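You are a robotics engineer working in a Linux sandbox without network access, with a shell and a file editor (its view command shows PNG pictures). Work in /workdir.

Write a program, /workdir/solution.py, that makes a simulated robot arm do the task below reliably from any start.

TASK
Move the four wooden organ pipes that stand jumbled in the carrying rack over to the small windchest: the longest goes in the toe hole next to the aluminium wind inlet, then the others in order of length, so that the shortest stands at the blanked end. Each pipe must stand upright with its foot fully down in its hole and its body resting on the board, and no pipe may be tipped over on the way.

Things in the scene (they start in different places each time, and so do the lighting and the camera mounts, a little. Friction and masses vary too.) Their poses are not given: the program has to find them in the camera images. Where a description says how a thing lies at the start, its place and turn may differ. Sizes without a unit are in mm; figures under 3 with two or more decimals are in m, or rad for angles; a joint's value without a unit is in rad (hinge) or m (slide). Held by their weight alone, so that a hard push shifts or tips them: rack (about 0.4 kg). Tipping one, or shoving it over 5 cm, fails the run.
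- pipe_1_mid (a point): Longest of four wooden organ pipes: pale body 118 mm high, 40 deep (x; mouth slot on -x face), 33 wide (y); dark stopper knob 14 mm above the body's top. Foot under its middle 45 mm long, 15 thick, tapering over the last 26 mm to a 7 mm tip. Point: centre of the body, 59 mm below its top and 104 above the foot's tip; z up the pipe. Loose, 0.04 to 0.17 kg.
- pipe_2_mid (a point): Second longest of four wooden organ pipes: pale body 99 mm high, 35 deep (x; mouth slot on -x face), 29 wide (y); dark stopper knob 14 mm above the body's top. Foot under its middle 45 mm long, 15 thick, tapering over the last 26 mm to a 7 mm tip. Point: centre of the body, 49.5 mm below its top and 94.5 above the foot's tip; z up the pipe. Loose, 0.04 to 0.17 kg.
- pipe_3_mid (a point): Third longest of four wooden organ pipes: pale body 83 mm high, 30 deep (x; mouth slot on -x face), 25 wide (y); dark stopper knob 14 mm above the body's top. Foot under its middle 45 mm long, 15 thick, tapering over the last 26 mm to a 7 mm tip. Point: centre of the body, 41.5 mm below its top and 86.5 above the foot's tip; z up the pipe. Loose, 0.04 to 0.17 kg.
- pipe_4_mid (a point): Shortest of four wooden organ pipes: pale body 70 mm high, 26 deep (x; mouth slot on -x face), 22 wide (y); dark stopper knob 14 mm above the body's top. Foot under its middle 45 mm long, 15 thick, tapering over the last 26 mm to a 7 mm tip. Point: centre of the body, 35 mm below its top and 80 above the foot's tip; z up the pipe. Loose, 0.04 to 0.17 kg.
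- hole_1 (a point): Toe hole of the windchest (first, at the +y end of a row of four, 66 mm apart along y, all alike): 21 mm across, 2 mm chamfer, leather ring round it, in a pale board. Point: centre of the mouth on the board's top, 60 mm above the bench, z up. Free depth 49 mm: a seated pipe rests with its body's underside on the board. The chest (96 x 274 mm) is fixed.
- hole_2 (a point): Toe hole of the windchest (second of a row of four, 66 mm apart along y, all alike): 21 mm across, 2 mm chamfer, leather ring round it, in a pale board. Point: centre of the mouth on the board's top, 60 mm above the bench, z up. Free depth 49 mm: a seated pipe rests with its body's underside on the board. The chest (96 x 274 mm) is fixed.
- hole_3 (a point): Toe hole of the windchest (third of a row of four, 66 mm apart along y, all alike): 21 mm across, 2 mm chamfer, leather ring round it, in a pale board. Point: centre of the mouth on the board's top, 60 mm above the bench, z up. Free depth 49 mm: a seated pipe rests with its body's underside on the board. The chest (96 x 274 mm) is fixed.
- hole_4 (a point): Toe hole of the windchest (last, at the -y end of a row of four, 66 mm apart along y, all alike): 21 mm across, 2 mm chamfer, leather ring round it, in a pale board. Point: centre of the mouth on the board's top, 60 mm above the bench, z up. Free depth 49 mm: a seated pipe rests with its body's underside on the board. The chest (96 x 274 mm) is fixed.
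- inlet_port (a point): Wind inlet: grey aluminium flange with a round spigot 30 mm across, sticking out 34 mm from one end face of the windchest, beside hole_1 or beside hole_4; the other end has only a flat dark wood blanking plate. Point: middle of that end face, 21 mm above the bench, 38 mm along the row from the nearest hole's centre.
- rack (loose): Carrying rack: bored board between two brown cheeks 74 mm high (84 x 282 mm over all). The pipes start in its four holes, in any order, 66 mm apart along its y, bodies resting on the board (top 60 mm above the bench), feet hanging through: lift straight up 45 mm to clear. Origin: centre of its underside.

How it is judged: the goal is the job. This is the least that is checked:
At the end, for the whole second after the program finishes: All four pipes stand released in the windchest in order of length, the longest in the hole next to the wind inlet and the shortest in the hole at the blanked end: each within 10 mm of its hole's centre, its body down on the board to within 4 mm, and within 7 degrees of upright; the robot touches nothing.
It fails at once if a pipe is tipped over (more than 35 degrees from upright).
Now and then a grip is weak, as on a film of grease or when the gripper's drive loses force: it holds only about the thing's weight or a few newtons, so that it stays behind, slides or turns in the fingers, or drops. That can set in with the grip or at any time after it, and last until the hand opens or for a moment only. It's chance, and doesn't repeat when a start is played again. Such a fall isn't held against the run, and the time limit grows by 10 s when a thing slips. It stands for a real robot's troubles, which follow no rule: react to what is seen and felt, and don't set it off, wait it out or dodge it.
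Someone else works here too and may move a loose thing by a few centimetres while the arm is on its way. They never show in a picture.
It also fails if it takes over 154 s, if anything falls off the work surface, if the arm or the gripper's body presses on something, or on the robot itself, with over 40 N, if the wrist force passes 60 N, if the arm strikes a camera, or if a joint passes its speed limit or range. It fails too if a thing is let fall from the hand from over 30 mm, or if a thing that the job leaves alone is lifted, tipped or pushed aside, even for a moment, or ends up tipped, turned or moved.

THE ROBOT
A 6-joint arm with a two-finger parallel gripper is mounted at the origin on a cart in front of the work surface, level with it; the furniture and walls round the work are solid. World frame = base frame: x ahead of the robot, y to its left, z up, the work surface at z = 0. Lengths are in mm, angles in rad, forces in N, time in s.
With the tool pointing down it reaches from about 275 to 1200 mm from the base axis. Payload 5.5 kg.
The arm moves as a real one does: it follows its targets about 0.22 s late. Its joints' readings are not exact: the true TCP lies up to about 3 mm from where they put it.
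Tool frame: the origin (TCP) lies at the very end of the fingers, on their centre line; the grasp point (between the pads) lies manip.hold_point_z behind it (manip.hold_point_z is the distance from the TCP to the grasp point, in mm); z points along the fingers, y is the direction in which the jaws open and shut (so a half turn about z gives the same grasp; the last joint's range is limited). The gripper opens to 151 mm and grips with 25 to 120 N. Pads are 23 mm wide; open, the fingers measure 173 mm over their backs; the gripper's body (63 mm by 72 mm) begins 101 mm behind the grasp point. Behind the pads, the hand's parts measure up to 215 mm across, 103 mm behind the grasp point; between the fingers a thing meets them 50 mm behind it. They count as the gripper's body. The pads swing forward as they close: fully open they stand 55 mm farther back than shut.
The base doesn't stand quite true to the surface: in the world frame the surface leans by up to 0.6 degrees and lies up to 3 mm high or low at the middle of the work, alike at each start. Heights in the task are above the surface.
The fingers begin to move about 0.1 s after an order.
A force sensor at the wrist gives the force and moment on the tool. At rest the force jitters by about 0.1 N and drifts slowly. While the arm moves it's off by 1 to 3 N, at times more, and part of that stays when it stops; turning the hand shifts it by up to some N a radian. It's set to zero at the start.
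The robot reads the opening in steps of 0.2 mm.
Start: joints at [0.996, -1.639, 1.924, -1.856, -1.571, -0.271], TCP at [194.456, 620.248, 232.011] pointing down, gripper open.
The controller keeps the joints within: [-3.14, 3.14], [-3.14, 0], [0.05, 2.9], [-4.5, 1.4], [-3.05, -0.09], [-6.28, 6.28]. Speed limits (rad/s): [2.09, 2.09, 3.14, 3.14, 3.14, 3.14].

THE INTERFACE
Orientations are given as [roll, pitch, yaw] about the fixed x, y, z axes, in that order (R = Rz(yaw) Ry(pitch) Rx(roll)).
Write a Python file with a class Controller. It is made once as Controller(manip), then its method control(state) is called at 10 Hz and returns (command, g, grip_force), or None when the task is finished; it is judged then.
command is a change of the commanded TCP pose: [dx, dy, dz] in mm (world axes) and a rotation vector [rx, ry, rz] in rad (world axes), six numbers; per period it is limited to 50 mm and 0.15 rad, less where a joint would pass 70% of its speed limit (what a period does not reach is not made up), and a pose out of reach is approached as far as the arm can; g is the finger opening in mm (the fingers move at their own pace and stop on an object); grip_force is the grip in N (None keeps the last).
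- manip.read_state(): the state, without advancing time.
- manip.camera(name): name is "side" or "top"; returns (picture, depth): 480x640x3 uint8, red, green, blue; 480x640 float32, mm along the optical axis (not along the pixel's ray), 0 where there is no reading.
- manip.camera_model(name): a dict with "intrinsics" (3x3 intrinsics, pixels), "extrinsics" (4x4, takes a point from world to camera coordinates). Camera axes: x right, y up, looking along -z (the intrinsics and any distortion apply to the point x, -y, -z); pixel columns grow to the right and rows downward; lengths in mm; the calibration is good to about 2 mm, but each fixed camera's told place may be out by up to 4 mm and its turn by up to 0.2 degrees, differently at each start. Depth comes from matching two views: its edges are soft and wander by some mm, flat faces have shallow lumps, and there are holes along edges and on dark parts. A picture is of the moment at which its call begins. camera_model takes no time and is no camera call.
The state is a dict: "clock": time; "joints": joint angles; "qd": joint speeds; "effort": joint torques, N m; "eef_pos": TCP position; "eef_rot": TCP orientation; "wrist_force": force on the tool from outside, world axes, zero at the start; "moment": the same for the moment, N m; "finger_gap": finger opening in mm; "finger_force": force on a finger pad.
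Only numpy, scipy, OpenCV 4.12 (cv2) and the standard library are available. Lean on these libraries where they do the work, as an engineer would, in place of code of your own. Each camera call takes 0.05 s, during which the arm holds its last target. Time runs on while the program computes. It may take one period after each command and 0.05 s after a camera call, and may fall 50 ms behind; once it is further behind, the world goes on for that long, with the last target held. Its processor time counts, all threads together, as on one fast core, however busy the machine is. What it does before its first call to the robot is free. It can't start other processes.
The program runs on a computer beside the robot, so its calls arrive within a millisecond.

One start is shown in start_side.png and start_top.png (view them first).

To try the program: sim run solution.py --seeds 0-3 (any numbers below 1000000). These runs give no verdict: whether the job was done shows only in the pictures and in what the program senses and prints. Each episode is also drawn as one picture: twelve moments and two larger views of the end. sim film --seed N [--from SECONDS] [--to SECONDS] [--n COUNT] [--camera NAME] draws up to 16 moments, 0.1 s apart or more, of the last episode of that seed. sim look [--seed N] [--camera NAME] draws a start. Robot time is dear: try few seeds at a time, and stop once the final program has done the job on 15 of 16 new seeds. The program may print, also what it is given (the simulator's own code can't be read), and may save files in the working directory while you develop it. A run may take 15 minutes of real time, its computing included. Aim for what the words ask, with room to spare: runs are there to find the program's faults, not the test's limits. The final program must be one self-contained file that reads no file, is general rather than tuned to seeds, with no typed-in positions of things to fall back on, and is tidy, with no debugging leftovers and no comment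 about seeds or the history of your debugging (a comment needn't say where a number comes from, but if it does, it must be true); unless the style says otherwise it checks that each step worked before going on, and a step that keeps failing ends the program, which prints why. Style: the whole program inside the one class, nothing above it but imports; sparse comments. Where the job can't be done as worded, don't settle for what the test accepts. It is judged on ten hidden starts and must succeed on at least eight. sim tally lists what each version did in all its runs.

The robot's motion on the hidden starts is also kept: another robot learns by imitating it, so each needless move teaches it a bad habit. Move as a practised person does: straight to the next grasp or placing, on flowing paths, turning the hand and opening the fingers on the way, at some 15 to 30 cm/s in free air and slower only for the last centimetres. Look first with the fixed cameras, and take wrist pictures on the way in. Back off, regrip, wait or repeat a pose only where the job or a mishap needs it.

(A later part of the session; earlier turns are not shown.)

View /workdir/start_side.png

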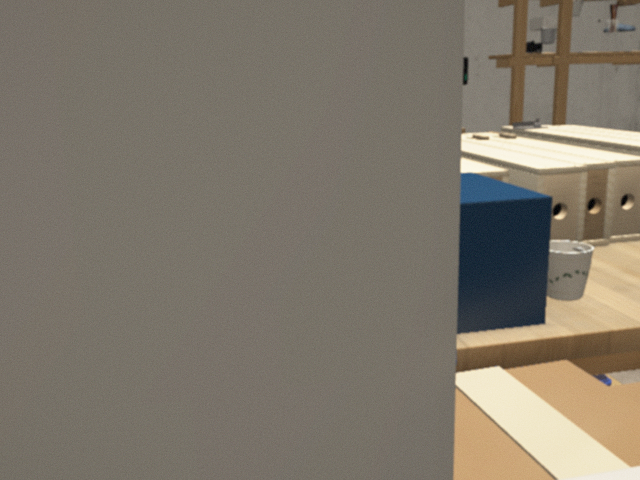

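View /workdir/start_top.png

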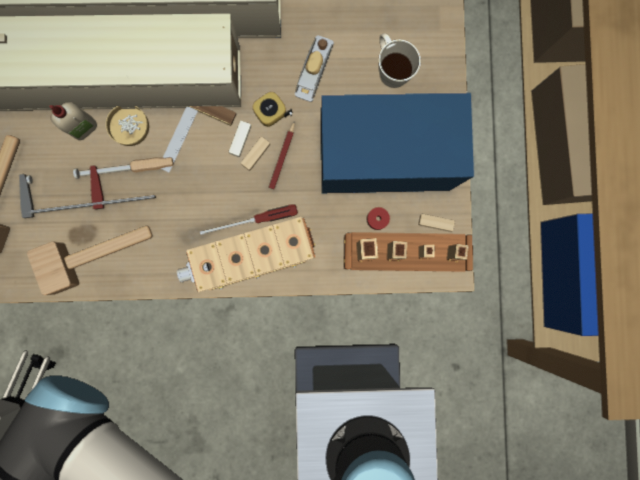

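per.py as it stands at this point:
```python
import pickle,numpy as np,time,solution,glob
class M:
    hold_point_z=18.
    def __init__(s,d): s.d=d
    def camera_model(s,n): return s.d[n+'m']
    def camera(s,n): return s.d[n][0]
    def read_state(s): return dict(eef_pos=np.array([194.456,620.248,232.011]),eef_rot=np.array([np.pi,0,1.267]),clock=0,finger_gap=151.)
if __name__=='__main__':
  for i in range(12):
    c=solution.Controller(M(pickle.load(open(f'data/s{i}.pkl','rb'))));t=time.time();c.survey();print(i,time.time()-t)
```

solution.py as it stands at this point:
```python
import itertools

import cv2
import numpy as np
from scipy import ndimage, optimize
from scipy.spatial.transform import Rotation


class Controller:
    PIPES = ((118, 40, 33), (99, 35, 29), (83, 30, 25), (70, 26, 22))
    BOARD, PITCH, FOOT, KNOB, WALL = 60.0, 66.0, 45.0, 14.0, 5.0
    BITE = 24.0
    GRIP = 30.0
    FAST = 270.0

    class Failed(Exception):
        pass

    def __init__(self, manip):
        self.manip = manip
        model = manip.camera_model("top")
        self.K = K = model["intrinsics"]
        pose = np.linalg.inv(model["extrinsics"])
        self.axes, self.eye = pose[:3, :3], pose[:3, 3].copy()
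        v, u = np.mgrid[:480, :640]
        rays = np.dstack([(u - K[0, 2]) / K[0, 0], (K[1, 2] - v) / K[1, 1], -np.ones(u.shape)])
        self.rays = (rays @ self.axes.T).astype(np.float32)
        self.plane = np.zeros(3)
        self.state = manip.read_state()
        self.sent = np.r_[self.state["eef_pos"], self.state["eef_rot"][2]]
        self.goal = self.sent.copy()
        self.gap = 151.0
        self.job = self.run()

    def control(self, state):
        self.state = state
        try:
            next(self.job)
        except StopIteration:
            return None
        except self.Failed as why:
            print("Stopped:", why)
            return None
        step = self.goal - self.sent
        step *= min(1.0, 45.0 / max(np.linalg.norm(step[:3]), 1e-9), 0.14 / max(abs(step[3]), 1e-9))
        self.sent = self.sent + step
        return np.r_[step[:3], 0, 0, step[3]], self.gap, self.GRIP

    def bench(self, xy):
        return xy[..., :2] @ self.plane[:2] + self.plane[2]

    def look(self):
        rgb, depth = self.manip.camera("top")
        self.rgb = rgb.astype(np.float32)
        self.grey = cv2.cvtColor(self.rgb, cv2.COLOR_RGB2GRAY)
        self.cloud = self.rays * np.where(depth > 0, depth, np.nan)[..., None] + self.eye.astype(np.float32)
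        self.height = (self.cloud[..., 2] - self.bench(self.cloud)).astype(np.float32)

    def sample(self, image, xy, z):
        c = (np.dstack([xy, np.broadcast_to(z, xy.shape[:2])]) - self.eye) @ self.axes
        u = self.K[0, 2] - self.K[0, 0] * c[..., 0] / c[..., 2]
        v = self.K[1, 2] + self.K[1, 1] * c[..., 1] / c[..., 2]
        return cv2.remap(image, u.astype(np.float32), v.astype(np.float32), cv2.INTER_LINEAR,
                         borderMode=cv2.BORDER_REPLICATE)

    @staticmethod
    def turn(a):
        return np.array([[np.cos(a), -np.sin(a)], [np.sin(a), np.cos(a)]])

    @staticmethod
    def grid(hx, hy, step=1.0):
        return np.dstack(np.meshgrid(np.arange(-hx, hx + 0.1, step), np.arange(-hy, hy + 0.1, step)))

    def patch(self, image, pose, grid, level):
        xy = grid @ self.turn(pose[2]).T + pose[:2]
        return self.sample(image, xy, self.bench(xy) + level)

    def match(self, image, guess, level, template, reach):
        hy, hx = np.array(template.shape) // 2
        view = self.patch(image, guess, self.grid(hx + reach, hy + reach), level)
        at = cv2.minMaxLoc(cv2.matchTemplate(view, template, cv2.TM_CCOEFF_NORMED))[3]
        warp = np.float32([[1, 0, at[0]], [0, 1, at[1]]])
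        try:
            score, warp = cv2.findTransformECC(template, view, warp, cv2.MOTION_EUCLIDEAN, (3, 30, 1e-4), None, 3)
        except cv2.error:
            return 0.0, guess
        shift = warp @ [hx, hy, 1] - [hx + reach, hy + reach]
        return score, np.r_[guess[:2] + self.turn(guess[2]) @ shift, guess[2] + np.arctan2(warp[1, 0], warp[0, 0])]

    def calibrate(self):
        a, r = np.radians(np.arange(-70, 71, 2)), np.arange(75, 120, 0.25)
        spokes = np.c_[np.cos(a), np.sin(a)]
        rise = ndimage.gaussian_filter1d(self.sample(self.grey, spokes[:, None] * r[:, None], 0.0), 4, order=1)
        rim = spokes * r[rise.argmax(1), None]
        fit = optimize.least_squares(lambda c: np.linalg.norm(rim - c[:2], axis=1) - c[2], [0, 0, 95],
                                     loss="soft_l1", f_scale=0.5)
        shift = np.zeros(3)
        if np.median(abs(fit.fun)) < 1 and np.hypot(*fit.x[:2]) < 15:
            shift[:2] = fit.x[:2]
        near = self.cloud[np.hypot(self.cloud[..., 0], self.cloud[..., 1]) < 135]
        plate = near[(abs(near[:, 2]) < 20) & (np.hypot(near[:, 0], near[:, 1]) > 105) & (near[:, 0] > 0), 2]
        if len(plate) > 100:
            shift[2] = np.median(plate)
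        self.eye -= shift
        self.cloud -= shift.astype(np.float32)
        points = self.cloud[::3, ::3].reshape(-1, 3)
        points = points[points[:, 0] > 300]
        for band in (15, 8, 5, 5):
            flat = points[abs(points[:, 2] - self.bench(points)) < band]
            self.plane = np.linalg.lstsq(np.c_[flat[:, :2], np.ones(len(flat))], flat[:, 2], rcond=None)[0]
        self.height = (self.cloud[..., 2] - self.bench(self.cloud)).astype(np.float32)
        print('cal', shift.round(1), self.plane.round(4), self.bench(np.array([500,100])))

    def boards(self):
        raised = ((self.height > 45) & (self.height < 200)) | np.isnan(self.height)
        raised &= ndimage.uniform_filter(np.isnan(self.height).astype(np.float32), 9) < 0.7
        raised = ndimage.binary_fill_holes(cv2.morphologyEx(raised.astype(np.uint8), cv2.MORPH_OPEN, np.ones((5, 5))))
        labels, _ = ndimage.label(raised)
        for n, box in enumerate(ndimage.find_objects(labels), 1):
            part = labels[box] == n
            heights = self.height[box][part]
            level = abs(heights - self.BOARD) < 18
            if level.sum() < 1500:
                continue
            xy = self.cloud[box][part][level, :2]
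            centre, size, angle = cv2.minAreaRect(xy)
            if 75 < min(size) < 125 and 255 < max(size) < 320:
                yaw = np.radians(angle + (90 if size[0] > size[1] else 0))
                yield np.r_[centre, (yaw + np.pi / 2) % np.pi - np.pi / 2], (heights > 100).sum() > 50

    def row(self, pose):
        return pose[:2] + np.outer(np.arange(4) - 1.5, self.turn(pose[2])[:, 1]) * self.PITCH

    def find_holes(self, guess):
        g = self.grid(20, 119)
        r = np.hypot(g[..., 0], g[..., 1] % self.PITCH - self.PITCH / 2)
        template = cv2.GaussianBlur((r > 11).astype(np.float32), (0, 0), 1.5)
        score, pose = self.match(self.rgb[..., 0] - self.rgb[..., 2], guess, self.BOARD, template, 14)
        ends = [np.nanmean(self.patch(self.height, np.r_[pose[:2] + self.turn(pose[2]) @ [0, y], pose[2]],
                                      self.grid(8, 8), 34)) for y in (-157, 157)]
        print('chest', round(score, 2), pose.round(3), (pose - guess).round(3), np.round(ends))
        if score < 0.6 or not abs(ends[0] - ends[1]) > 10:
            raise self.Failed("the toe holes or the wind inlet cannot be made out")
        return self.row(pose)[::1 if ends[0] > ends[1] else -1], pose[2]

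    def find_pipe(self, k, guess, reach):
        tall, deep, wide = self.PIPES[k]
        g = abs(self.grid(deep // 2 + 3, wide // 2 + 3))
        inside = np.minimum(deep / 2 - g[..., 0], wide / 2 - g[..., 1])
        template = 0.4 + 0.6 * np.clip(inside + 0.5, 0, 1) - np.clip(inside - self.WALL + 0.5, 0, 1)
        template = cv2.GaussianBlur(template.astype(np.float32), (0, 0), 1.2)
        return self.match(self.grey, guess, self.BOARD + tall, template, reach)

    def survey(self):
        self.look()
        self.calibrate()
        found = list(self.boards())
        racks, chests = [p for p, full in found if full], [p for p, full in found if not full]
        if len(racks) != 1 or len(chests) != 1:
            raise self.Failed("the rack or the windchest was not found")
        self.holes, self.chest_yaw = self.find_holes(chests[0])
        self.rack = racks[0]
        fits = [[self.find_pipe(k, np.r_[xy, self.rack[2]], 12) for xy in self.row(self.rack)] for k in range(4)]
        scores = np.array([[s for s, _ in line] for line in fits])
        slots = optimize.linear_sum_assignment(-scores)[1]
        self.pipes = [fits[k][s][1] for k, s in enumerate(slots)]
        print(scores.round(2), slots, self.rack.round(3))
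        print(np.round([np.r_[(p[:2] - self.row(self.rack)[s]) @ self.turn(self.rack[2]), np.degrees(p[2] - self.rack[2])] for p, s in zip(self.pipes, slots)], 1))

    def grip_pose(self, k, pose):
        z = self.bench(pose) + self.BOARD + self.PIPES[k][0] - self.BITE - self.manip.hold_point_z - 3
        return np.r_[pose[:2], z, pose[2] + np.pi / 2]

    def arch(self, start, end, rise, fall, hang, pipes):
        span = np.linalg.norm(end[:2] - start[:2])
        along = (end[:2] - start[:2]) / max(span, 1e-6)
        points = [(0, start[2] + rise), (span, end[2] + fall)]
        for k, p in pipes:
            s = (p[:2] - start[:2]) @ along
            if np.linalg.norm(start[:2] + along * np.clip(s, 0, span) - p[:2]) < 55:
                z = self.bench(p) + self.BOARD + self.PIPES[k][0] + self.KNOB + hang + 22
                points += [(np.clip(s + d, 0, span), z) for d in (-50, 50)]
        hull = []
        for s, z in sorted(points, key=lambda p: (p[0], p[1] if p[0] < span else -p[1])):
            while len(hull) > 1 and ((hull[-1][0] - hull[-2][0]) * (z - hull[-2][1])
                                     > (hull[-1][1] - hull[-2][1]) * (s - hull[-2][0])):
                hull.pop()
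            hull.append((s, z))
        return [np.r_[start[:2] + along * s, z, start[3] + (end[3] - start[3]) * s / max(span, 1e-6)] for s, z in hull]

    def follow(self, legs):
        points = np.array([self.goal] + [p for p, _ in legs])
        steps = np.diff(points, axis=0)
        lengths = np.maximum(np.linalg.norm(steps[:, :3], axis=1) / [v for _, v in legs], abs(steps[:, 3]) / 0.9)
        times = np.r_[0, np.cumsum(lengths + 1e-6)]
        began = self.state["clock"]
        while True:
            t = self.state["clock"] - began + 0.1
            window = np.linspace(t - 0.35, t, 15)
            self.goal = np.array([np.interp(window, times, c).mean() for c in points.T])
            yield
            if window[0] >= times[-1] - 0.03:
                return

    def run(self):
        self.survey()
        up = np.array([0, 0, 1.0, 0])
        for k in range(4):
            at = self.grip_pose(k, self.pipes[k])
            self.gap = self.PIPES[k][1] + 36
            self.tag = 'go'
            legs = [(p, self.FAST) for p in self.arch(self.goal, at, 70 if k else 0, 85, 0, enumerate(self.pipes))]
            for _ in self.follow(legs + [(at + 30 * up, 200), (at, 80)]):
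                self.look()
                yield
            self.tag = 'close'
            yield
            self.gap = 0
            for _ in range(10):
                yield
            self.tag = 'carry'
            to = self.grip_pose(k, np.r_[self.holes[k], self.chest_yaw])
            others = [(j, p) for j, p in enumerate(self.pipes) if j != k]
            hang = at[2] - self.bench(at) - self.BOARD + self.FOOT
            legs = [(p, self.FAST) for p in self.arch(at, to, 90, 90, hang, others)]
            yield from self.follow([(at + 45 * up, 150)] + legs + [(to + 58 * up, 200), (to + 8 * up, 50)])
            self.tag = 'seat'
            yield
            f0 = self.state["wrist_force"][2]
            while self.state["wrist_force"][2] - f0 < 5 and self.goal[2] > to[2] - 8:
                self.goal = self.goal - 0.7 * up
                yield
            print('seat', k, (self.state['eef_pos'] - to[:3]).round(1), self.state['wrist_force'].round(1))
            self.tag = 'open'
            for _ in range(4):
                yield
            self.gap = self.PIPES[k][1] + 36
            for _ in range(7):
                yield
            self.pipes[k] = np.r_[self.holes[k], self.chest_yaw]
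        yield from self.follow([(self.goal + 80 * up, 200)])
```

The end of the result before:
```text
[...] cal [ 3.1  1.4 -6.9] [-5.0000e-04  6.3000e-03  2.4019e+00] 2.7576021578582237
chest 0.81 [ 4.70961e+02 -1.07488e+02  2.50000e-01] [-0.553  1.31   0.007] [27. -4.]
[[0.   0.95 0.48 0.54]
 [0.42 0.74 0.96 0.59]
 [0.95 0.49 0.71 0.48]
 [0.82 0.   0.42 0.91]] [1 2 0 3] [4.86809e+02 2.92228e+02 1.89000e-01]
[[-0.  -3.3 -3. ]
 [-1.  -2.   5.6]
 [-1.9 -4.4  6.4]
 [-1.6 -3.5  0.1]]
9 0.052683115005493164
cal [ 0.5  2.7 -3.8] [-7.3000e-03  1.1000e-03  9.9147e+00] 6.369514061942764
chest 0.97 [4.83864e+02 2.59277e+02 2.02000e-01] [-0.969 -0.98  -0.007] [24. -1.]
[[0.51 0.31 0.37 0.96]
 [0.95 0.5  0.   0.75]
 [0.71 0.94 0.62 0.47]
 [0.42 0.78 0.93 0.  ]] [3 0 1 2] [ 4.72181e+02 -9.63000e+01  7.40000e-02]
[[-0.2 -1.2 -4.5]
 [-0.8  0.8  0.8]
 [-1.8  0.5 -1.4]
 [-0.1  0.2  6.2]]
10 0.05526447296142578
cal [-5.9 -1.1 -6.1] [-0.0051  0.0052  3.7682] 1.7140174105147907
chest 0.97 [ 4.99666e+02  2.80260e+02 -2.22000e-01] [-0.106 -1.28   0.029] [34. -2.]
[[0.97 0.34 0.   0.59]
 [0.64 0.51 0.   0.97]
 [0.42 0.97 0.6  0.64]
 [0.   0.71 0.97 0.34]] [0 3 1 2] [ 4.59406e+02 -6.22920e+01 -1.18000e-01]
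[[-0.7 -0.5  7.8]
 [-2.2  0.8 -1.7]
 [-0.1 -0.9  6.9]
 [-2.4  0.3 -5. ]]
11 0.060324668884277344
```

```bash
cd /workdir; python3 - <<'E'
s=open('solution.py').read()
a=s.index("        g = self.grid(20, 119)");b=s.index("    def find_pipe(")
s=s[:a]+'''        ends = [np.nanmean(self.patch(self.height, np.r_[guess[:2] + self.turn(guess[2]) @ [0, y], guess[2]],
                                      self.grid(8, 8), 34)) for y in (-157, 157)]
        side = 1 if ends[0] > ends[1] else -1
        # The inlet's tube shines through its hole, so the row is fitted to the other three.
        g = self.grid(18, 84)
        r = np.hypot(g[..., 0], (g[..., 1] + self.PITCH / 2) % self.PITCH - self.PITCH / 2)
        template = cv2.GaussianBlur((r > 11).astype(np.float32), (0, 0), 1.5)
        score, pose = self.match(self.grey, np.r_[self.row(guess)[::side][2], guess[2]], self.BOARD, template, 14)
        pose[:2] -= side * self.turn(pose[2])[:, 1] * self.PITCH / 2
        print('chest', round(score, 2), pose.round(3), (pose - guess).round(3), np.round(ends))
        if score < 0.6 or not abs(ends[0] - ends[1]) > 10:
            raise self.Failed("the toe holes or the wind inlet cannot be made out")
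        return self.row(pose)[::side], pose[2]

'''+s[b:]
s=s.replace("points[points[:, 0] > 300]","points[(points[:, 0] > 300) & (np.linalg.norm(points[:, :2] - self.eye[:2], axis=1) < 400)]")
open('solution.py','w').write(s)
E
python3 per.py | grep -E "cal|chest"
cat > mkdev.py <<'E'
import sys
s=open('solution.py').read()+'''

import pickle,time
Base=Controller
class Spy:
    def __init__(s,m,o): s.m=m;s.o=o;s.hold_point_z=m.hold_point_z;s.camera_model=m.camera_model;s.read_state=m.read_state
    def camera(s,n):
        st=s.m.read_state();r=s.m.camera(n);s.o.frames.append((st,r[0],r[1].astype('f2') if 0 else r[1]));return r
class Controller(Base):
    def __init__(s,m):
        s.frames=[];s.log=[];s.tag='';s.model=m.camera_model('top');Base.__init__(s,Spy(m,s))
    def control(s,st):
        t=time.process_time()
        try: r=Base.control(s,st)
        except Exception:
            import traceback;print(traceback.format_exc());r=None
        s.log.append((dict(st),s.sent.copy(),s.gap,s.tag,time.process_time()-t))
        if r is None or len(s.log)%50==0:
            if not hasattr(s,'fn'): s.fn='/workdir/runs/r%d.pkl'%int(time.time()*10)
            pickle.dump(s.log,open(s.fn+'l','wb'))
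        if r is None:
            pickle.dump(dict(frames=s.frames,model=s.model),open(s.fn,'wb'));print(s.fn)
        return r
'''
if len(sys.argv)>1: s+=open(sys.argv[1]).read()
open('dev.py','w').write(s)
E
cat > tr.py <<'E'
import pickle,sys,numpy as np,glob
f=sys.argv[1] if sys.argv[1].endswith('pkl') else sorted(glob.glob('runs/*.pkll'))[int(sys.argv[1])][:-1]
L=pickle.load(open(f+'l','rb'));t0,t1=map(float,sys.argv[2:4])
for st,sent,gap,tag,cpu in L:
    if t0<=st['clock']<=t1: print('%6.2f %-6s pos %6.1f %6.1f %6.1f cmd %6.1f %6.1f %6.1f F %5.1f %5.1f %5.1f M %5.2f %5.2f g %3.0f %5.1f ff %4.1f cpu %.3f'%(st['clock'],tag,*st['eef_pos'],*sent[:3],*st['wrist_force'],*st['moment'][:2],gap,st['finger_gap'],st['finger_force'],cpu))
E
mkdir -p runs; python3 mkdev.py; sim run dev.py --seeds 0; python3 tr.py -1 0 19
```

```text
cal [-2.3  5.1 -0.4] [ 2.000e-04  1.230e-02 -6.153e-01] 0.7111317326808722
chest 0.92 [ 4.86891e+02 -5.59540e+01 -5.50000e-02] [1.721 1.731 0.   ] [34.  0.]
cal [ 2.   1.7 -4.6] [ 0.0017  0.0106 -1.0291] 0.8911937903887
chest 0.93 [4.86834e+02 3.02186e+02 1.35000e-01] [-0.261 -1.356  0.005] [ 2. 34.]
cal [-1.  -4.5 -6.9] [ 0.0012  0.0047 -1.1556] -0.0923801708052594
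chest 0.96 [ 4.7791e+02 -7.3572e+01 -2.0400e-01] [-2.211 -0.871  0.015] [-0. 32.]
cal [ 2.8  1.4 -5.6] [ 0.005   0.0102 -1.813 ] 1.6917606429236869
chest 0.92 [ 5.42295e+02  2.66252e+02 -2.66000e-01] [0.174 0.248 0.002] [36. -0.]
cal [-2.6  5.3 -5.3] [-0.0015  0.0089  1.0322] 1.1666128702212633
chest 0.97 [ 4.81276e+02  3.01546e+02 -1.97000e-01] [-0.832 -3.117  0.023] [30.  2.]
cal [-0.2  1.8 -6.6] [1.000e-04 7.900e-03 4.366e-01] 1.279935651928634
chest 0.98 [ 4.68232e+02 -9.26500e+01 -2.74000e-01] [ 1.193  0.295 -0.013] [-4. 33.]
cal [ 0.2 -2.  -4.3] [ 0.0023  0.0069 -0.3388] 1.4875850510484732
chest 0.98 [ 4.87734e+02  2.88779e+02 -9.70000e-02] [-0.282 -3.624  0.005] [34.  0.]
cal [-1.8 -2.8 -5.3] [-0.0015  0.008   0.2023] 0.23898304967791376
chest 0.99 [ 4.76079e+02  2.60030e+02 -7.60000e-02] [-0.277 -4.427 -0.013] [-0. 33.]
cal [-0.7 -2.3 -2.5] [ 0.0068  0.0072 -2.5099] 1.5928286973289811
chest 0.97 [ 4.56282e+02 -8.06820e+01  1.96000e-01] [-0.032 -0.445 -0.003] [-1. 33.]
cal [ 3.1  1.4 -6.9] [ 0.0049  0.0076 -1.4139] 1.8027504847887834
chest 0.97 [ 4.71317e+02 -1.07523e+02  2.51000e-01] [-0.064  1.759  0.004] [25. -2.]
cal [ 0.5  2.7 -3.8] [ 0.003   0.0106 -0.9779] 1.5713565268587333
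chest 0.91 [4.83959e+02 2.59457e+02 2.04000e-01] [-1.658 -2.039  0.009] [29.  1.]
cal [-5.9 -1.1 -6.1] [-0.0013  0.0073  0.2221] 0.31189401415199247
chest 0.92 [ 5.00102e+02  2.80847e+02 -2.21000e-01] [-1.301 -0.028  0.008] [35. -2.]
seed 0: stopped at 42.50 s: the program stopped with an error, or used up its computing time (42.5 s)
  peaks (forces smoothed over 0.04 s; joint_speed as a share of its limit): {'wrist_N': 27.5, 'joint_speed': 0.32}
  printed:
    Traceback (most recent call last):
      File "/workdir/dev.py", line 266, in control
        pickle.dump(dict(frames=s.frames,model=s.model),open(s.fn,'wb'));print(s.fn)
        ~~~~~~~~~~~^^^^^^^^^^^^^^^^^^^^^^^^^^^^^^^^^^^^^^^^^^^^^^^^^^^^^
    OSError: [Errno 27] File too large
    cal [ 2.   1.7 -4.6] [ 0.0017  0.0106 -1.0291] 0.8911937903887
    chest 0.93 [4.86834e+02 3.02186e+02 1.35000e-01] [-0.261 -1.356  0.005] [ 2. 34.]
    [[0.38 0.61 0.   0.98]
     [0.52 0.98 0.26 0.69]
     [0.96 0.64 0.63 0.44]
     [0.73 0.36 0.96 0.  ]] [3 1 0 2] [ 4.54049e+02 -5.00450e+01 -9.40000e-02]
    [[ 0.1 -1.6 -6.3]
     [-0.7  0.4  2.7]
     [-0.1 -0.4  1.1]
     [-1.5 -0.2 -4.4]]
    seat 0 [ 0.3 -0.3 -0.7] [-3.  -6.3 12.4]
    seat 1 [ 0.   0.  -0.8] [-2.  -0.7  6.9]
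    seat 2 [ 0.2  0.1 -0.7] [-3.1 -0.6 10.5]
    seat 3 [ 0.1  0.  -6.4] [-1.2  0.2  3. ]
seed 0 drawn, picture: /workdir/pics/film_13_0.png
1 run
  0.00 go     pos  194.5  620.2  232.0 cmd  196.4  616.2  231.9 F   0.0   0.0   0.0 M -0.00 -0.00 g  76 150.7 ff  0.0 cpu 0.067
  0.20 go     pos  194.6  620.1  232.0 cmd  209.4  588.5  231.2 F  -0.4   0.4  -0.0 M  0.06  0.04 g  76 150.7 ff  0.0 cpu 0.009
  0.35 go     pos  196.0  617.0  231.9 cmd  226.0  553.0  230.4 F  -1.0   2.8   0.4 M  0.33  0.17 g  76 134.4 ff  0.0 cpu 0.008
  0.50 go     pos  204.1  600.2  231.6 cmd  243.2  516.4  229.5 F  -1.1   1.9   0.3 M  0.31  0.16 g  76 109.6 ff  0.0 cpu 0.010
  0.65 go     pos  218.0  571.7  231.2 cmd  260.3  479.7  228.6 F  -1.0   2.3  -0.2 M  0.21  0.10 g  76  80.6 ff  0.0 cpu 0.017
  0.80 go     pos  234.4  537.6  230.6 cmd  277.5  443.0  227.8 F  -1.1   1.2  -0.6 M  0.16  0.09 g  76  76.0 ff  0.0 cpu 0.008
  0.95 go     pos  251.4  501.7  229.7 cmd  294.7  406.4  226.9 F  -1.1   0.2  -0.7 M  0.15  0.09 g  76  76.0 ff  0.0 cpu 0.007
  1.10 go     pos  268.6  465.2  228.8 cmd  311.9  369.7  226.0 F  -0.5   0.8  -0.3 M  0.15  0.08 g  76  76.0 ff  0.0 cpu 0.009
  1.25 go     pos  285.9  428.6  227.9 cmd  329.1  333.1  225.1 F  -0.8   0.9   0.0 M  0.13  0.09 g  76  76.0 ff  0.0 cpu 0.009
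  1.40 go     pos  303.1  392.0  227.0 cmd  346.3  296.4  224.2 F  -0.6   2.0  -0.4 M  0.15  0.09 g  76  76.0 ff  0.0 cpu 0.009
  1.55 go     pos  320.3  355.4  226.1 cmd  363.5  259.7  223.4 F  -0.7   1.5   0.2 M  0.13  0.09 g  76  76.0 ff  0.0 cpu 0.011
  1.70 go     pos  337.4  318.8  225.0 cmd  380.6  223.1  222.5 F  -0.6   0.9  -0.1 M  0.13  0.09 g  76  76.0 ff  0.0 cpu 0.007
  1.85 go     pos  354.6  282.3  224.1 cmd  397.8  186.4  221.6 F   0.0   0.6  -0.4 M  0.12  0.08 g  76  76.0 ff  0.0 cpu 0.010
  2.00 go     pos  371.7  245.8  223.1 cmd  415.0  149.7  220.7 F  -0.5   0.7   0.1 M  0.14  0.09 g  76  76.0 ff  0.0 cpu 0.014
  2.15 go     pos  388.9  209.2  222.2 cmd  432.2  113.1  219.9 F  -1.1   1.3  -0.4 M  0.11  0.08 g  76  76.0 ff  0.0 cpu 0.006
  2.30 go     pos  406.0  172.7  221.3 cmd  448.7   77.9  217.7 F  -0.5   1.6   0.5 M  0.13  0.06 g  76  76.0 ff  0.0 cpu 0.006
  2.45 go     pos  423.1  136.2  220.4 cmd  459.4   55.1  205.4 F  -0.7   1.4  -0.2 M  0.12  0.07 g  76  76.0 ff  0.0 cpu 0.010
  2.60 go     pos  439.7  100.8  218.5 cmd  463.2   46.9  182.9 F  -0.4  -0.9   0.6 M -0.04 -0.02 g  76  76.0 ff  0.0 cpu 0.010
  2.75 go     pos  452.6   72.4  210.7 cmd  463.2   46.9  161.1 F   0.7  -0.1   0.4 M -0.15 -0.07 g  76  76.0 ff  0.0 cpu 0.008
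  2.90 go     pos  459.8   55.8  194.1 cmd  463.2   46.9  146.6 F   0.4  -1.2   0.8 M -0.14 -0.04 g  76  76.0 ff  0.0 cpu 0.011
  3.05 go     pos  462.5   49.4  174.0 cmd  463.2   46.9  137.7 F  -0.1  -0.8   0.5 M -0.05 -0.02 g  76  76.0 ff  0.0 cpu 0.009
  3.20 go     pos  463.1   47.6  156.7 cmd  463.2   46.9  133.6 F  -0.4  -0.3  -0.4 M -0.00 -0.01 g  76  76.0 ff  0.0 cpu 0.014
  3.35 go     pos  463.2   47.1  144.5 cmd  463.2   46.9  133.3 F  -0.3  -0.5  -0.2 M  0.01  0.00 g  76  76.0 ff  0.0 cpu 0.013
  3.50 close  pos  463.1   47.0  137.4 cmd  463.2   46.9  133.3 F  -0.0   0.3  -0.5 M  0.02  0.02 g  76  76.0 ff  0.0 cpu 0.000
  3.60 close  pos  463.1   47.0  135.1 cmd  463.2   46.9  133.3 F  -0.3   0.2  -0.5 M  0.02  0.00 g   0  76.0 ff  0.0 cpu 0.000
  3.70 close  pos  463.2   46.9  134.1 cmd  463.2   46.9  133.3 F  -0.2   0.0  -0.2 M  0.02  0.01 g   0  76.0 ff  0.0 cpu 0.000
  3.80 close  pos  463.2   46.9  133.6 cmd  463.2   46.9  133.3 F  -0.1   0.0  -0.2 M  0.01 -0.01 g   0  61.6 ff  0.0 cpu 0.000
  3.90 close  pos  463.2   46.9  133.4 cmd  463.2   46.9  133.3 F  -0.1  -0.1  -0.3 M  0.02 -0.01 g   0  45.7 ff  0.0 cpu 0.000
  4.00 close  pos  463.5   46.8  133.6 cmd  463.2   46.9  133.3 F  -0.2  -0.1   3.5 M -0.08 -0.01 g   0  39.4 ff 30.9 cpu 0.000
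  4.10 close  pos  463.5   46.8  133.6 cmd  463.2   46.9  133.3 F  -0.4  -0.2   3.7 M -0.06  0.19 g   0  39.4 ff 30.9 cpu 0.000
  4.20 close  pos  463.5   46.8  133.6 cmd  463.2   46.9  133.3 F  -0.5  -0.1   3.9 M -0.05  0.24 g   0  39.4 ff 30.9 cpu 0.000
  4.30 close  pos  463.5   46.8  133.6 cmd  463.2   46.9  133.3 F  -0.5  -0.1   4.0 M -0.05  0.24 g   0  39.4 ff 30.9 cpu 0.000
  4.40 close  pos  463.5   46.8  133.6 cmd  463.2   46.9  133.3 F  -0.6  -0.1   4.0 M -0.05  0.26 g   0  39.4 ff 30.9 cpu 0.001
  4.50 close  pos  463.5   46.8  133.6 cmd  463.2   46.9  133.3 F  -0.5  -0.1   4.0 M -0.06  0.24 g   0  39.4 ff 30.9 cpu 0.000
  4.60 carry  pos  463.5   46.8  133.6 cmd  463.2   46.9  135.8 F  -0.5  -0.0   3.9 M -0.05  0.26 g   0  39.4 ff 30.9 cpu 0.000
  4.70 carry  pos  463.5   46.8  133.6 cmd  463.2   46.9  142.3 F   0.4  -0.1   0.7 M -0.07 -0.27 g   0  39.4 ff 30.6 cpu 0.000
  4.80 carry  pos  463.1   47.0  134.3 cmd  463.2   46.9  152.8 F  -0.3   0.0  -2.2 M  0.03  0.00 g   0  39.4 ff 30.5 cpu 0.000
  4.90 carry  pos  463.0   47.0  137.5 cmd  463.2   46.9  169.0 F   0.1  -0.1  -2.0 M  0.03  0.00 g   0  39.4 ff 30.5 cpu 0.000
  5.00 carry  pos  463.0   47.0  144.0 cmd  463.2   47.7  188.5 F   0.2  -0.3  -2.4 M  0.02 -0.00 g   0  39.4 ff 30.5 cpu 0.000
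  5.10 carry  pos  463.1   47.0  154.7 cmd  463.4   54.6  205.0 F  -0.9   0.2  -3.1 M  0.02  0.01 g   0  39.4 ff 30.5 cpu 0.000
  5.20 carry  pos  463.4   47.4  169.4 cmd  463.9   68.7  217.5 F  -0.0  -1.3  -2.4 M -0.08  0.01 g   0  39.4 ff 30.5 cpu 0.000
  5.30 carry  pos  463.7   50.4  185.6 cmd  464.5   89.9  223.4 F   0.4  -1.4  -1.6 M -0.18 -0.01 g   0  39.4 ff 30.5 cpu 0.000
  5.40 carry  pos  464.1   58.1  200.5 cmd  465.2  116.6  224.0 F  -0.7  -0.6  -1.6 M -0.22  0.00 g   0  39.4 ff 30.5 cpu 0.000
  5.50 carry  pos  464.7   71.8  211.8 cmd  466.0  143.6  224.3 F  -0.9  -1.8  -0.3 M -0.22  0.01 g   0  39.4 ff 30.5 cpu 0.000
  5.60 carry  pos  465.5   91.4  218.4 cmd  466.8  170.6  224.6 F  -0.3  -0.5  -0.2 M -0.11  0.00 g   0  39.4 ff 30.5 cpu 0.000
  5.70 carry  pos  466.3  114.8  221.7 cmd  467.6  197.6  224.9 F  -0.1  -0.7  -0.4 M -0.04 -0.00 g   0  39.4 ff 30.5 cpu 0.000
  5.80 carry  pos  467.1  140.2  223.3 cmd  468.4  224.6  225.2 F   0.4  -0.5  -0.9 M -0.02  0.01 g   0  39.4 ff 30.5 cpu 0.000
  5.90 carry  pos  467.9  166.5  224.2 cmd  469.2  251.6  225.4 F  -0.2  -1.4  -0.4 M -0.00  0.01 g   0  39.4 ff 30.5 cpu 0.000
  6.00 carry  pos  468.7  193.1  224.8 cmd  469.9  278.6  225.7 F   0.7   0.6  -0.6 M  0.01  0.01 g   0  39.4 ff 30.5 cpu 0.000
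  6.10 carry  pos  469.5  219.9  225.2 cmd  470.7  305.5  226.0 F   0.1   0.5  -0.8 M  0.01  0.01 g   0  39.4 ff 30.5 cpu 0.000
  6.20 carry  pos  470.3  246.8  225.6 cmd  471.5  332.5  226.3 F  -0.5  -0.1  -0.9 M  0.02  0.01 g   0  39.4 ff 30.5 cpu 0.000
  6.30 carry  pos  471.1  273.7  225.9 cmd  472.3  359.1  226.3 F  -1.3  -1.1  -1.3 M  0.01  0.01 g   0  39.4 ff 30.5 cpu 0.000
  6.40 carry  pos  471.9  300.7  226.3 cmd  472.9  379.9  221.9 F  -0.6   0.1  -2.1 M  0.02  0.02 g   0  39.4 ff 30.5 cpu 0.000
  6.50 carry  pos  472.6  327.3  226.3 cmd  473.3  393.4  213.2 F  -1.5   0.1  -1.5 M  0.09  0.02 g   0  39.4 ff 30.5 cpu 0.000
  6.60 carry  pos  473.3  351.7  224.7 cmd  473.5  399.8  203.1 F  -0.7   0.4  -1.0 M  0.19 -0.01 g   0  39.4 ff 30.5 cpu 0.000
  6.70 carry  pos  473.6  371.7  220.1 cmd  473.5  400.3  192.5 F   1.0   1.1  -0.1 M  0.25  0.00 g   0  39.4 ff 30.5 cpu 0.000
  6.80 carry  pos  473.7  385.7  212.6 cmd  473.5  400.3  185.6 F  -0.6   1.0  -1.3 M  0.26  0.02 g   0  39.4 ff 30.5 cpu 0.000
  6.90 carry  pos  473.6  393.6  203.6 cmd  473.5  400.3  180.6 F  -0.7   0.8  -0.4 M  0.17  0.01 g   0  39.4 ff 30.5 cpu 0.000
  7.00 carry  pos  473.5  397.4  195.0 cmd  473.5  400.3  175.6 F  -0.3   0.5  -1.6 M  0.11  0.01 g   0  39.4 ff 30.5 cpu 0.000
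  7.10 carry  pos  473.4  399.0  187.9 cmd  473.5  400.3  170.6 F  -0.2   0.5  -1.2 M  0.05  0.01 g   0  39.4 ff 30.5 cpu 0.000
  7.20 carry  pos  473.4  399.7  181.9 cmd  473.5  400.3  165.6 F  -0.5   0.3  -1.4 M  0.04  0.02 g   0  39.4 ff 30.5 cpu 0.000
  7.30 carry  pos  473.4  400.1  176.5 cmd  473.5  400.3  160.6 F  -0.4  -0.0  -1.6 M  0.01  0.03 g   0  39.4 ff 30.5 cpu 0.000
  7.40 carry  pos  473.4  400.2  171.3 cmd  473.5  400.3  155.6 F  -0.4   0.2  -0.9 M  0.01  0.01 g   0  39.4 ff 30.5 cpu 0.000
  7.50 carry  pos  473.4  400.2  166.3 cmd  473.5  400.3  151.0 F  -0.4   0.2  -1.1 M  0.02  0.02 g   0  39.4 ff 30.5 cpu 0.000
  7.60 carry  pos  473.4  400.2  161.2 cmd  473.5  400.3  147.6 F  -0.3   0.2  -1.6 M  0.02 -0.00 g   0  39.4 ff 30.5 cpu 0.001
  7.70 carry  pos  473.4  400.3  156.4 cmd  473.5  400.3  145.7 F  -3.3  -2.0  18.0 M -0.89  1.32 g   0  39.4 ff 32.7 cpu 0.000
  7.80 carry  pos  473.6  400.2  152.4 cmd  473.5  400.3  145.0 F  -0.3  -1.3  -1.8 M -0.85  0.01 g   0  39.4 ff 32.2 cpu 0.000
  7.90 seat   pos  473.4  400.0  148.9 cmd  473.5  400.3  145.0 F   0.1  -2.4  -0.4 M -1.41 -0.20 g   0  39.4 ff 32.3 cpu 0.000
  8.00 seat   pos  473.4  399.9  146.8 cmd  473.5  400.3  144.3 F  -0.1  -3.1  -0.3 M -1.57 -0.20 g   0  39.4 ff 32.3 cpu 0.000
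  8.10 seat   pos  473.4  399.9  145.7 cmd  473.5  400.3  143.6 F   0.3  -3.3   0.1 M -1.78 -0.22 g   0  39.4 ff 32.3 cpu 0.000
  8.20 seat   pos  473.5  399.9  145.0 cmd  473.5  400.3  142.9 F   0.1  -3.2  -0.0 M -1.68 -0.22 g   0  39.4 ff 32.2 cpu 0.000
  8.30 seat   pos  473.5  399.9  144.3 cmd  473.5  400.3  142.2 F   0.2  -3.2  -0.0 M -1.64 -0.23 g   0  39.4 ff 32.2 cpu 0.000
  8.40 seat   pos  473.5  399.9  143.6 cmd  473.5  400.3  141.5 F   0.1  -3.6   0.2 M -1.78 -0.23 g   0  39.4 ff 32.2 cpu 0.000
  8.50 seat   pos  473.5  399.9  142.9 cmd  473.5  400.3  140.8 F   0.2  -3.2  -0.1 M -1.68 -0.23 g   0  39.4 ff 32.2 cpu 0.000
  8.60 seat   pos  473.5  399.9  142.2 cmd  473.5  400.3  140.1 F   0.2  -3.7  -0.0 M -1.81 -0.26 g   0  39.4 ff 32.2 cpu 0.000
  8.70 seat   pos  473.5  399.9  141.5 cmd  473.5  400.3  139.4 F   0.1  -3.4  -0.0 M -1.68 -0.22 g   0  39.4 ff 32.2 cpu 0.000
  8.80 seat   pos  473.5  399.9  140.8 cmd  473.5  400.3  138.7 F   0.3  -3.6   0.0 M -1.83 -0.24 g   0  39.4 ff 32.2 cpu 0.000
  8.90 seat   pos  473.5  399.9  140.1 cmd  473.5  400.3  138.0 F   0.1  -3.4  -0.1 M -1.72 -0.23 g   0  39.4 ff 32.2 cpu 0.000
  9.00 seat   pos  473.5  399.9  139.4 cmd  473.5  400.3  137.3 F   0.1  -3.7   0.1 M -1.73 -0.24 g   0  39.4 ff 32.2 cpu 0.000
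  9.10 seat   pos  473.5  399.9  138.7 cmd  473.5  400.3  136.6 F  -0.0  -3.7   0.1 M -1.86 -0.24 g   0  39.4 ff 32.2 cpu 0.000
  9.20 seat   pos  473.5  399.9  138.0 cmd  473.5  400.3  135.9 F   0.2  -3.6  -0.0 M -1.75 -0.23 g   0  39.4 ff 32.2 cpu 0.000
  9.30 seat   pos  473.5  399.9  137.3 cmd  473.5  400.3  135.2 F   0.2  -3.9   0.1 M -1.87 -0.26 g   0  39.4 ff 32.2 cpu 0.000
  9.40 seat   pos  473.5  399.9  136.6 cmd  473.5  400.3  134.5 F   0.1  -3.6   0.2 M -1.76 -0.24 g   0  39.4 ff 32.2 cpu 0.000
  9.50 open   pos  473.8  400.0  136.4 cmd  473.5  400.3  134.5 F  -3.0  -6.3  12.4 M -2.94  1.30 g   0  39.4 ff 33.5 cpu 0.000
  9.60 open   pos  474.2  400.1  136.3 cmd  473.5  400.3  134.5 F  -3.9  -7.7  19.9 M -3.46  1.89 g   0  39.4 ff 34.2 cpu 0.000
  9.70 open   pos  474.5  400.2  136.2 cmd  473.5  400.3  134.5 F  -3.7  -7.7  21.8 M -3.46  1.72 g   0  39.4 ff 34.5 cpu 0.000
  9.80 open   pos  474.6  400.2  136.2 cmd  473.5  400.3  134.5 F  -4.4  -8.1  23.9 M -3.68  2.06 g   0  39.4 ff 34.7 cpu 0.000
  9.90 open   pos  474.7  400.3  136.2 cmd  473.5  400.3  134.5 F  -3.8  -8.0  23.5 M -3.59  1.71 g  76  39.4 ff 34.7 cpu 0.000
 10.00 open   pos  474.8  400.3  136.2 cmd  473.5  400.3  134.5 F  -3.8  -8.2  24.1 M -3.65  1.81 g  76  39.4 ff 34.7 cpu 0.000
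 10.10 open   pos  473.6  400.3  134.8 cmd  473.5  400.3  134.5 F  -0.3   0.1  -0.0 M  0.01  0.05 g  76  53.6 ff  0.0 cpu 0.000
 10.20 open   pos  473.5  400.3  134.6 cmd  473.5  400.3  134.5 F  -0.3   0.1   0.3 M  0.03  0.01 g  76  69.7 ff  0.0 cpu 0.000
 10.30 open   pos  473.5  400.3  134.5 cmd  473.5  400.3  134.5 F  -0.2   0.1   0.2 M  0.02  0.00 g  76  76.0 ff  0.0 cpu 0.000
 10.40 open   pos  473.5  400.3  134.5 cmd  473.5  400.3  134.5 F  -0.2   0.2   0.1 M  0.00  0.01 g  76  76.0 ff  0.0 cpu 0.000
 10.50 open   pos  473.5  400.3  134.5 cmd  473.5  400.3  134.5 F  -0.2   0.2   0.2 M  0.02  0.00 g  76  76.0 ff  0.0 cpu 0.000
 10.60 go     pos  473.5  400.3  134.5 cmd  473.5  400.3  139.0 F  -0.1   0.2   0.2 M  0.02  0.00 g  71  76.0 ff  0.0 cpu 0.011
 10.75 go     pos  473.4  400.3  134.6 cmd  473.5  400.3  159.3 F  -0.4   0.0  -0.1 M  0.01  0.02 g  71  76.0 ff  0.0 cpu 0.009
 10.90 go     pos  473.3  400.2  137.6 cmd  473.3  396.5  191.4 F  -0.0  -0.2  -1.4 M  0.01 -0.00 g  71  71.0 ff  0.0 cpu 0.011
 11.05 go     pos  473.5  400.1  150.4 cmd  472.4  377.2  212.6 F   0.6   0.5  -1.6 M  0.06 -0.01 g  71  71.0 ff  0.0 cpu 0.010
 11.20 go     pos  473.8  397.7  174.5 cmd  470.7  342.1  217.2 F  -1.0   2.2  -0.6 M  0.25 -0.02 g  71  71.0 ff  0.0 cpu 0.009
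 11.35 go     pos  473.6  385.4  198.1 cmd  468.7  301.7  215.8 F  -0.7   1.9   1.2 M  0.38  0.01 g  71  71.0 ff  0.0 cpu 0.012
 11.50 go     pos  472.5  359.2  211.2 cmd  466.8  261.3  213.9 F  -0.3   1.4  -0.9 M  0.31  0.03 g  71  71.0 ff  0.0 cpu 0.009
 11.65 go     pos  471.0  323.7  215.0 cmd  464.9  220.9  212.0 F   0.1   1.0   1.2 M  0.22  0.02 g  71  71.0 ff  0.0 cpu 0.011
 11.80 go     pos  469.2  284.6  214.9 cmd  462.9  180.5  210.1 F  -0.8   1.0   0.4 M  0.18  0.01 g  71  71.0 ff  0.0 cpu 0.011
 11.95 go     pos  467.3  244.6  213.4 cmd  461.0  140.1  208.2 F   1.1   0.3  -0.4 M  0.17  0.01 g  71  71.0 ff  0.0 cpu 0.008
 12.10 go     pos  465.4  204.3  211.6 cmd  459.0   99.6  206.4 F  -0.3   1.0  -0.6 M  0.18  0.03 g  71  71.0 ff  0.0 cpu 0.008
 12.25 go     pos  463.5  164.0  209.7 cmd  457.1   59.2  204.5 F  -0.3   1.9  -0.1 M  0.17  0.03 g  71  71.0 ff  0.0 cpu 0.013
 12.40 go     pos  461.7  123.6  207.8 cmd  455.1   18.8  202.6 F  -1.3   1.5  -0.9 M  0.18  0.02 g  71  71.0 ff  0.0 cpu 0.011
 12.55 go     pos  459.7   83.3  205.8 cmd  453.2  -21.6  200.7 F  -0.6   1.9   0.7 M  0.18  0.01 g  71  71.0 ff  0.0 cpu 0.013
 12.70 go     pos  457.8   43.1  203.8 cmd  451.5  -57.6  195.5 F  -0.7  -0.2   0.0 M  0.16  0.02 g  71  71.0 ff  0.0 cpu 0.013
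 12.85 go     pos  455.9    3.0  201.8 cmd  450.5  -77.9  179.2 F  -1.0   0.7   0.4 M  0.11  0.02 g  71  71.0 ff  0.0 cpu 0.010
 13.00 go     pos  454.0  -34.4  197.7 cmd  450.3  -82.5  155.2 F  -0.0  -1.3   1.1 M -0.07 -0.02 g  71  71.0 ff  0.0 cpu 0.010
 13.15 go     pos  452.3  -61.9  186.7 cmd  450.3  -82.5  135.6 F   0.2  -1.4   1.1 M -0.19  0.02 g  71  71.0 ff  0.0 cpu 0.014
 13.30 go     pos  451.3  -75.8  167.8 cmd  450.3  -82.5  123.0 F   0.3  -0.6  -0.1 M -0.10  0.02 g  71  71.0 ff  0.0 cpu 0.015
 13.45 go     pos  450.7  -80.7  147.9 cmd  450.3  -82.5  115.5 F  -0.4   0.5   0.6 M -0.02  0.01 g  71  71.0 ff  0.0 cpu 0.010
 13.60 go     pos  450.5  -82.0  132.2 cmd  450.3  -82.5  112.9 F  -0.3   0.2  -0.9 M  0.01 -0.00 g  71  71.0 ff  0.0 cpu 0.013
 13.75 close  pos  450.3  -82.3  121.5 cmd  450.3  -82.5  112.9 F  -0.3   0.3  -0.2 M  0.01  0.01 g  71  71.0 ff  0.0 cpu 0.000
 13.85 close  pos  450.2  -82.4  117.2 cmd  450.3  -82.5  112.9 F  -0.5   0.1  -0.1 M  0.04 -0.01 g   0  71.0 ff  0.0 cpu 0.000
 13.95 close  pos  450.2  -82.4  114.8 cmd  450.3  -82.5  112.9 F  -0.7   0.1  -0.1 M  0.01 -0.01 g   0  71.0 ff  0.0 cpu 0.000
 14.05 close  pos  450.2  -82.4  113.7 cmd  450.3  -82.5  112.9 F  -0.4   0.3  -0.2 M  0.03 -0.01 g   0  56.6 ff  0.0 cpu 0.000
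 14.15 close  pos  450.2  -82.4  113.2 cmd  450.3  -82.5  112.9 F  -0.3   0.4  -0.1 M  0.03 -0.00 g   0  40.7 ff  0.0 cpu 0.000
 14.25 close  pos  450.5  -82.6  113.3 cmd  450.3  -82.5  112.9 F  -1.0   0.6   4.8 M  0.20  0.40 g   0  34.4 ff 30.1 cpu 0.000
 14.35 close  pos  450.5  -82.6  113.2 cmd  450.3  -82.5  112.9 F  -1.6   0.7   5.7 M  0.29  0.66 g   0  34.4 ff 30.2 cpu 0.000
 14.45 close  pos  450.5  -82.6  113.2 cmd  450.3  -82.5  112.9 F  -1.8   0.8   6.0 M  0.31  0.74 g   0  34.4 ff 30.3 cpu 0.000
 14.55 close  pos  450.5  -82.6  113.2 cmd  450.3  -82.5  112.9 F  -1.9   0.8   6.2 M  0.31  0.78 g   0  34.4 ff 30.3 cpu 0.000
 14.65 close  pos  450.5  -82.6  113.2 cmd  450.3  -82.5  112.9 F  -1.9   0.8   6.2 M  0.33  0.81 g   0  34.4 ff 30.3 cpu 0.000
 14.75 close  pos  450.5  -82.6  113.2 cmd  450.3  -82.5  112.9 F  -1.9   0.8   6.3 M  0.33  0.81 g   0  34.4 ff 30.3 cpu 0.000
 14.85 carry  pos  450.5  -82.6  113.2 cmd  450.3  -82.5  115.4 F  -1.9   0.7   6.3 M  0.34  0.81 g   0  34.4 ff 30.3 cpu 0.000
 14.95 carry  pos  450.5  -82.6  113.3 cmd  450.3  -82.5  121.9 F  -1.1   0.6   3.1 M  0.25  0.39 g   0  34.4 ff 29.9 cpu 0.000
 15.05 carry  pos  450.2  -82.4  114.0 cmd  450.3  -82.5  132.4 F  -0.5  -0.1  -1.0 M  0.03  0.02 g   0  34.4 ff 30.1 cpu 0.001
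 15.15 carry  pos  450.1  -82.4  117.2 cmd  450.3  -82.5  148.6 F  -0.7   0.4  -1.5 M  0.04  0.00 g   0  34.4 ff 30.1 cpu 0.000
 15.25 carry  pos  450.1  -82.4  123.7 cmd  450.3  -82.3  168.8 F  -0.1   0.4  -1.8 M  0.03  0.01 g   0  34.4 ff 30.1 cpu 0.000
 15.35 carry  pos  450.2  -82.4  134.4 cmd  450.4  -80.6  192.0 F   0.0  -0.3  -2.3 M  0.03  0.01 g   0  34.4 ff 30.1 cpu 0.000
 15.45 carry  pos  450.4  -82.4  149.5 cmd  450.7  -77.2  218.0 F   0.2   0.5  -1.1 M  0.01  0.01 g   0  34.4 ff 30.1 cpu 0.000
 15.55 carry  pos  450.7  -81.8  168.4 cmd  451.3  -68.8  240.1 F  -0.4  -0.9  -1.9 M -0.02  0.01 g   0  34.4 ff 30.1 cpu 0.000
 15.65 carry  pos  451.2  -80.0  190.6 cmd  452.5  -53.6  255.1 F   0.5  -1.7  -1.2 M -0.09  0.00 g   0  34.4 ff 30.1 cpu 0.000
 15.75 carry  pos  451.8  -75.4  213.3 cmd  454.1  -32.9  263.2 F   0.8  -1.2  -0.3 M -0.15  0.00 g   0  34.4 ff 30.1 cpu 0.000
 15.85 carry  pos  452.6  -66.3  233.2 cmd  456.1   -7.1  264.5 F   0.1  -0.9  -0.0 M -0.18  0.02 g   0  34.4 ff 30.1 cpu 0.000
 15.95 carry  pos  453.8  -51.7  248.0 cmd  458.1   19.7  263.3 F  -0.2  -0.7   0.2 M -0.19  0.02 g   0  34.4 ff 30.1 cpu 0.000
 16.05 carry  pos  455.4  -32.1  256.8 cmd  460.2   46.4  260.7 F  -0.1  -1.5   0.3 M -0.10  0.02 g   0  34.4 ff 30.1 cpu 0.000
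 16.15 carry  pos  457.3   -8.7  260.6 cmd  462.2   72.9  256.9 F   0.5  -0.2  -0.8 M -0.05  0.00 g   0  34.4 ff 30.1 cpu 0.000
 16.25 carry  pos  459.2   16.4  261.2 cmd  464.3   99.4  251.9 F   0.2  -1.0  -0.4 M -0.02  0.00 g   0  34.4 ff 30.1 cpu 0.000
 16.35 carry  pos  461.3   42.4  259.6 cmd  466.3  125.8  246.9 F  -0.0  -0.8  -0.5 M -0.01  0.02 g   0  34.4 ff 30.1 cpu 0.000
 16.45 carry  pos  463.3   68.6  256.4 cmd  468.3  152.3  241.9 F  -1.5  -0.8  -0.4 M  0.03  0.01 g   0  34.4 ff 30.1 cpu 0.000
 16.55 carry  pos  465.4   94.9  252.2 cmd  470.4  178.7  236.9 F  -0.9   0.1  -1.0 M  0.03  0.01 g   0  34.4 ff 30.1 cpu 0.001
 16.65 carry  pos  467.4  121.3  247.5 cmd  472.4  205.2  231.9 F  -0.2  -0.3  -0.4 M  0.01  0.01 g   0  34.4 ff 30.1 cpu 0.000
 16.75 carry  pos  469.4  147.7  242.7 cmd  474.4  231.6  226.9 F  -0.5   0.1  -0.4 M  0.02  0.00 g   0  34.4 ff 30.1 cpu 0.000
 16.85 carry  pos  471.5  174.0  237.8 cmd  476.5  258.1  221.9 F   0.1  -0.5  -0.3 M  0.03  0.01 g   0  34.4 ff 30.1 cpu 0.000
 16.95 carry  pos  473.5  200.4  232.9 cmd  478.5  284.5  216.9 F  -0.2  -0.7  -1.0 M  0.00  0.00 g   0  34.4 ff 30.1 cpu 0.001
 17.05 carry  pos  475.5  226.9  228.0 cmd  480.3  307.7  210.0 F   0.2  -0.8  -0.3 M  0.01  0.01 g   0  34.4 ff 30.1 cpu 0.000
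 17.15 carry  pos  477.5  253.2  223.0 cmd  481.5  323.7  199.3 F  -0.6   1.1   0.4 M  0.05  0.00 g   0  34.4 ff 30.1 cpu 0.000
 17.25 carry  pos  479.4  278.2  217.2 cmd  482.2  332.8  187.9 F  -0.3   0.5   0.2 M  0.14 -0.01 g   0  34.4 ff 30.1 cpu 0.000
 17.35 carry  pos  480.9  299.7  209.5 cmd  482.4  334.9  176.6 F  -0.3   1.0  -0.9 M  0.23 -0.00 g   0  34.4 ff 30.1 cpu 0.000
 17.45 carry  pos  481.8  315.8  199.8 cmd  482.4  334.9  168.1 F  -0.5   1.2  -1.2 M  0.24 -0.00 g   0  34.4 ff 30.1 cpu 0.000
 17.55 carry  pos  482.2  325.8  189.2 cmd  482.4  334.9  162.9 F  -0.2   1.6  -1.7 M  0.19  0.01 g   0  34.4 ff 30.1 cpu 0.000
 17.65 carry  pos  482.3  330.9  179.3 cmd  482.4  334.9  157.9 F  -0.2   1.1  -1.5 M  0.12 -0.01 g   0  34.4 ff 30.1 cpu 0.000
 17.75 carry  pos  482.3  333.2  171.2 cmd  482.4  334.9  152.9 F  -0.5   0.3  -1.1 M  0.07  0.01 g   0  34.4 ff 30.1 cpu 0.000
 17.85 carry  pos  482.3  334.2  164.7 cmd  482.4  334.9  147.9 F  -0.1   0.5  -1.1 M  0.05  0.00 g   0  34.4 ff 30.1 cpu 0.000
 17.95 carry  pos  482.4  334.6  159.0 cmd  482.4  334.9  142.9 F  -0.4   0.8  -0.3 M  0.03 -0.00 g   0  34.4 ff 30.1 cpu 0.000
 18.05 carry  pos  482.4  334.8  153.8 cmd  482.4  334.9  137.9 F  -0.5   0.1  -0.5 M  0.03 -0.00 g   0  34.4 ff 30.1 cpu 0.000
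 18.15 carry  pos  482.4  334.8  148.6 cmd  482.4  334.9  132.9 F  -0.7   0.0  -0.9 M  0.02  0.00 g   0  34.4 ff 30.1 cpu 0.000
 18.25 carry  pos  482.4  334.9  143.6 cmd  482.4  334.9  129.1 F  -0.8  -0.3  -0.9 M  0.02  0.01 g   0  34.4 ff 30.1 cpu 0.000
 18.35 carry  pos  482.4  334.9  138.6 cmd  482.4  334.9  126.6 F  -0.2   0.0  -0.4 M  0.02  0.01 g   0  34.4 ff 30.1 cpu 0.000
 18.45 carry  pos  482.3  334.9  134.1 cmd  482.4  334.9  125.4 F  -0.6   0.1  -0.7 M  0.03  0.01 g   0  34.4 ff 30.1 cpu 0.000
 18.55 seat   pos  482.3  334.9  130.4 cmd  482.4  334.9  125.4 F  -0.6   0.2  -0.7 M  0.02  0.01 g   0  34.4 ff 30.1 cpu 0.000
 18.65 seat   pos  482.3  334.9  127.9 cmd  482.4  334.9  124.7 F  -0.5   0.3  -1.2 M  0.02  0.01 g   0  34.4 ff 30.1 cpu 0.000
 18.75 seat   pos  482.3  334.9  126.4 cmd  482.4  334.9  124.0 F  -0.4  -0.0  -0.7 M  0.01  0.03 g   0  34.4 ff 30.1 cpu 0.000
 18.85 seat   pos  482.3  334.9  125.6 cmd  482.4  334.9  123.3 F  -0.4   0.2  -0.8 M -0.01  0.00 g   0  34.4 ff 30.1 cpu 0.000
 18.95 seat   pos  482.3  334.9  124.8 cmd  482.4  334.9  122.6 F  -0.2   0.1  -0.8 M  0.01  0.01 g   0  34.4 ff 30.1 cpu 0.000
```

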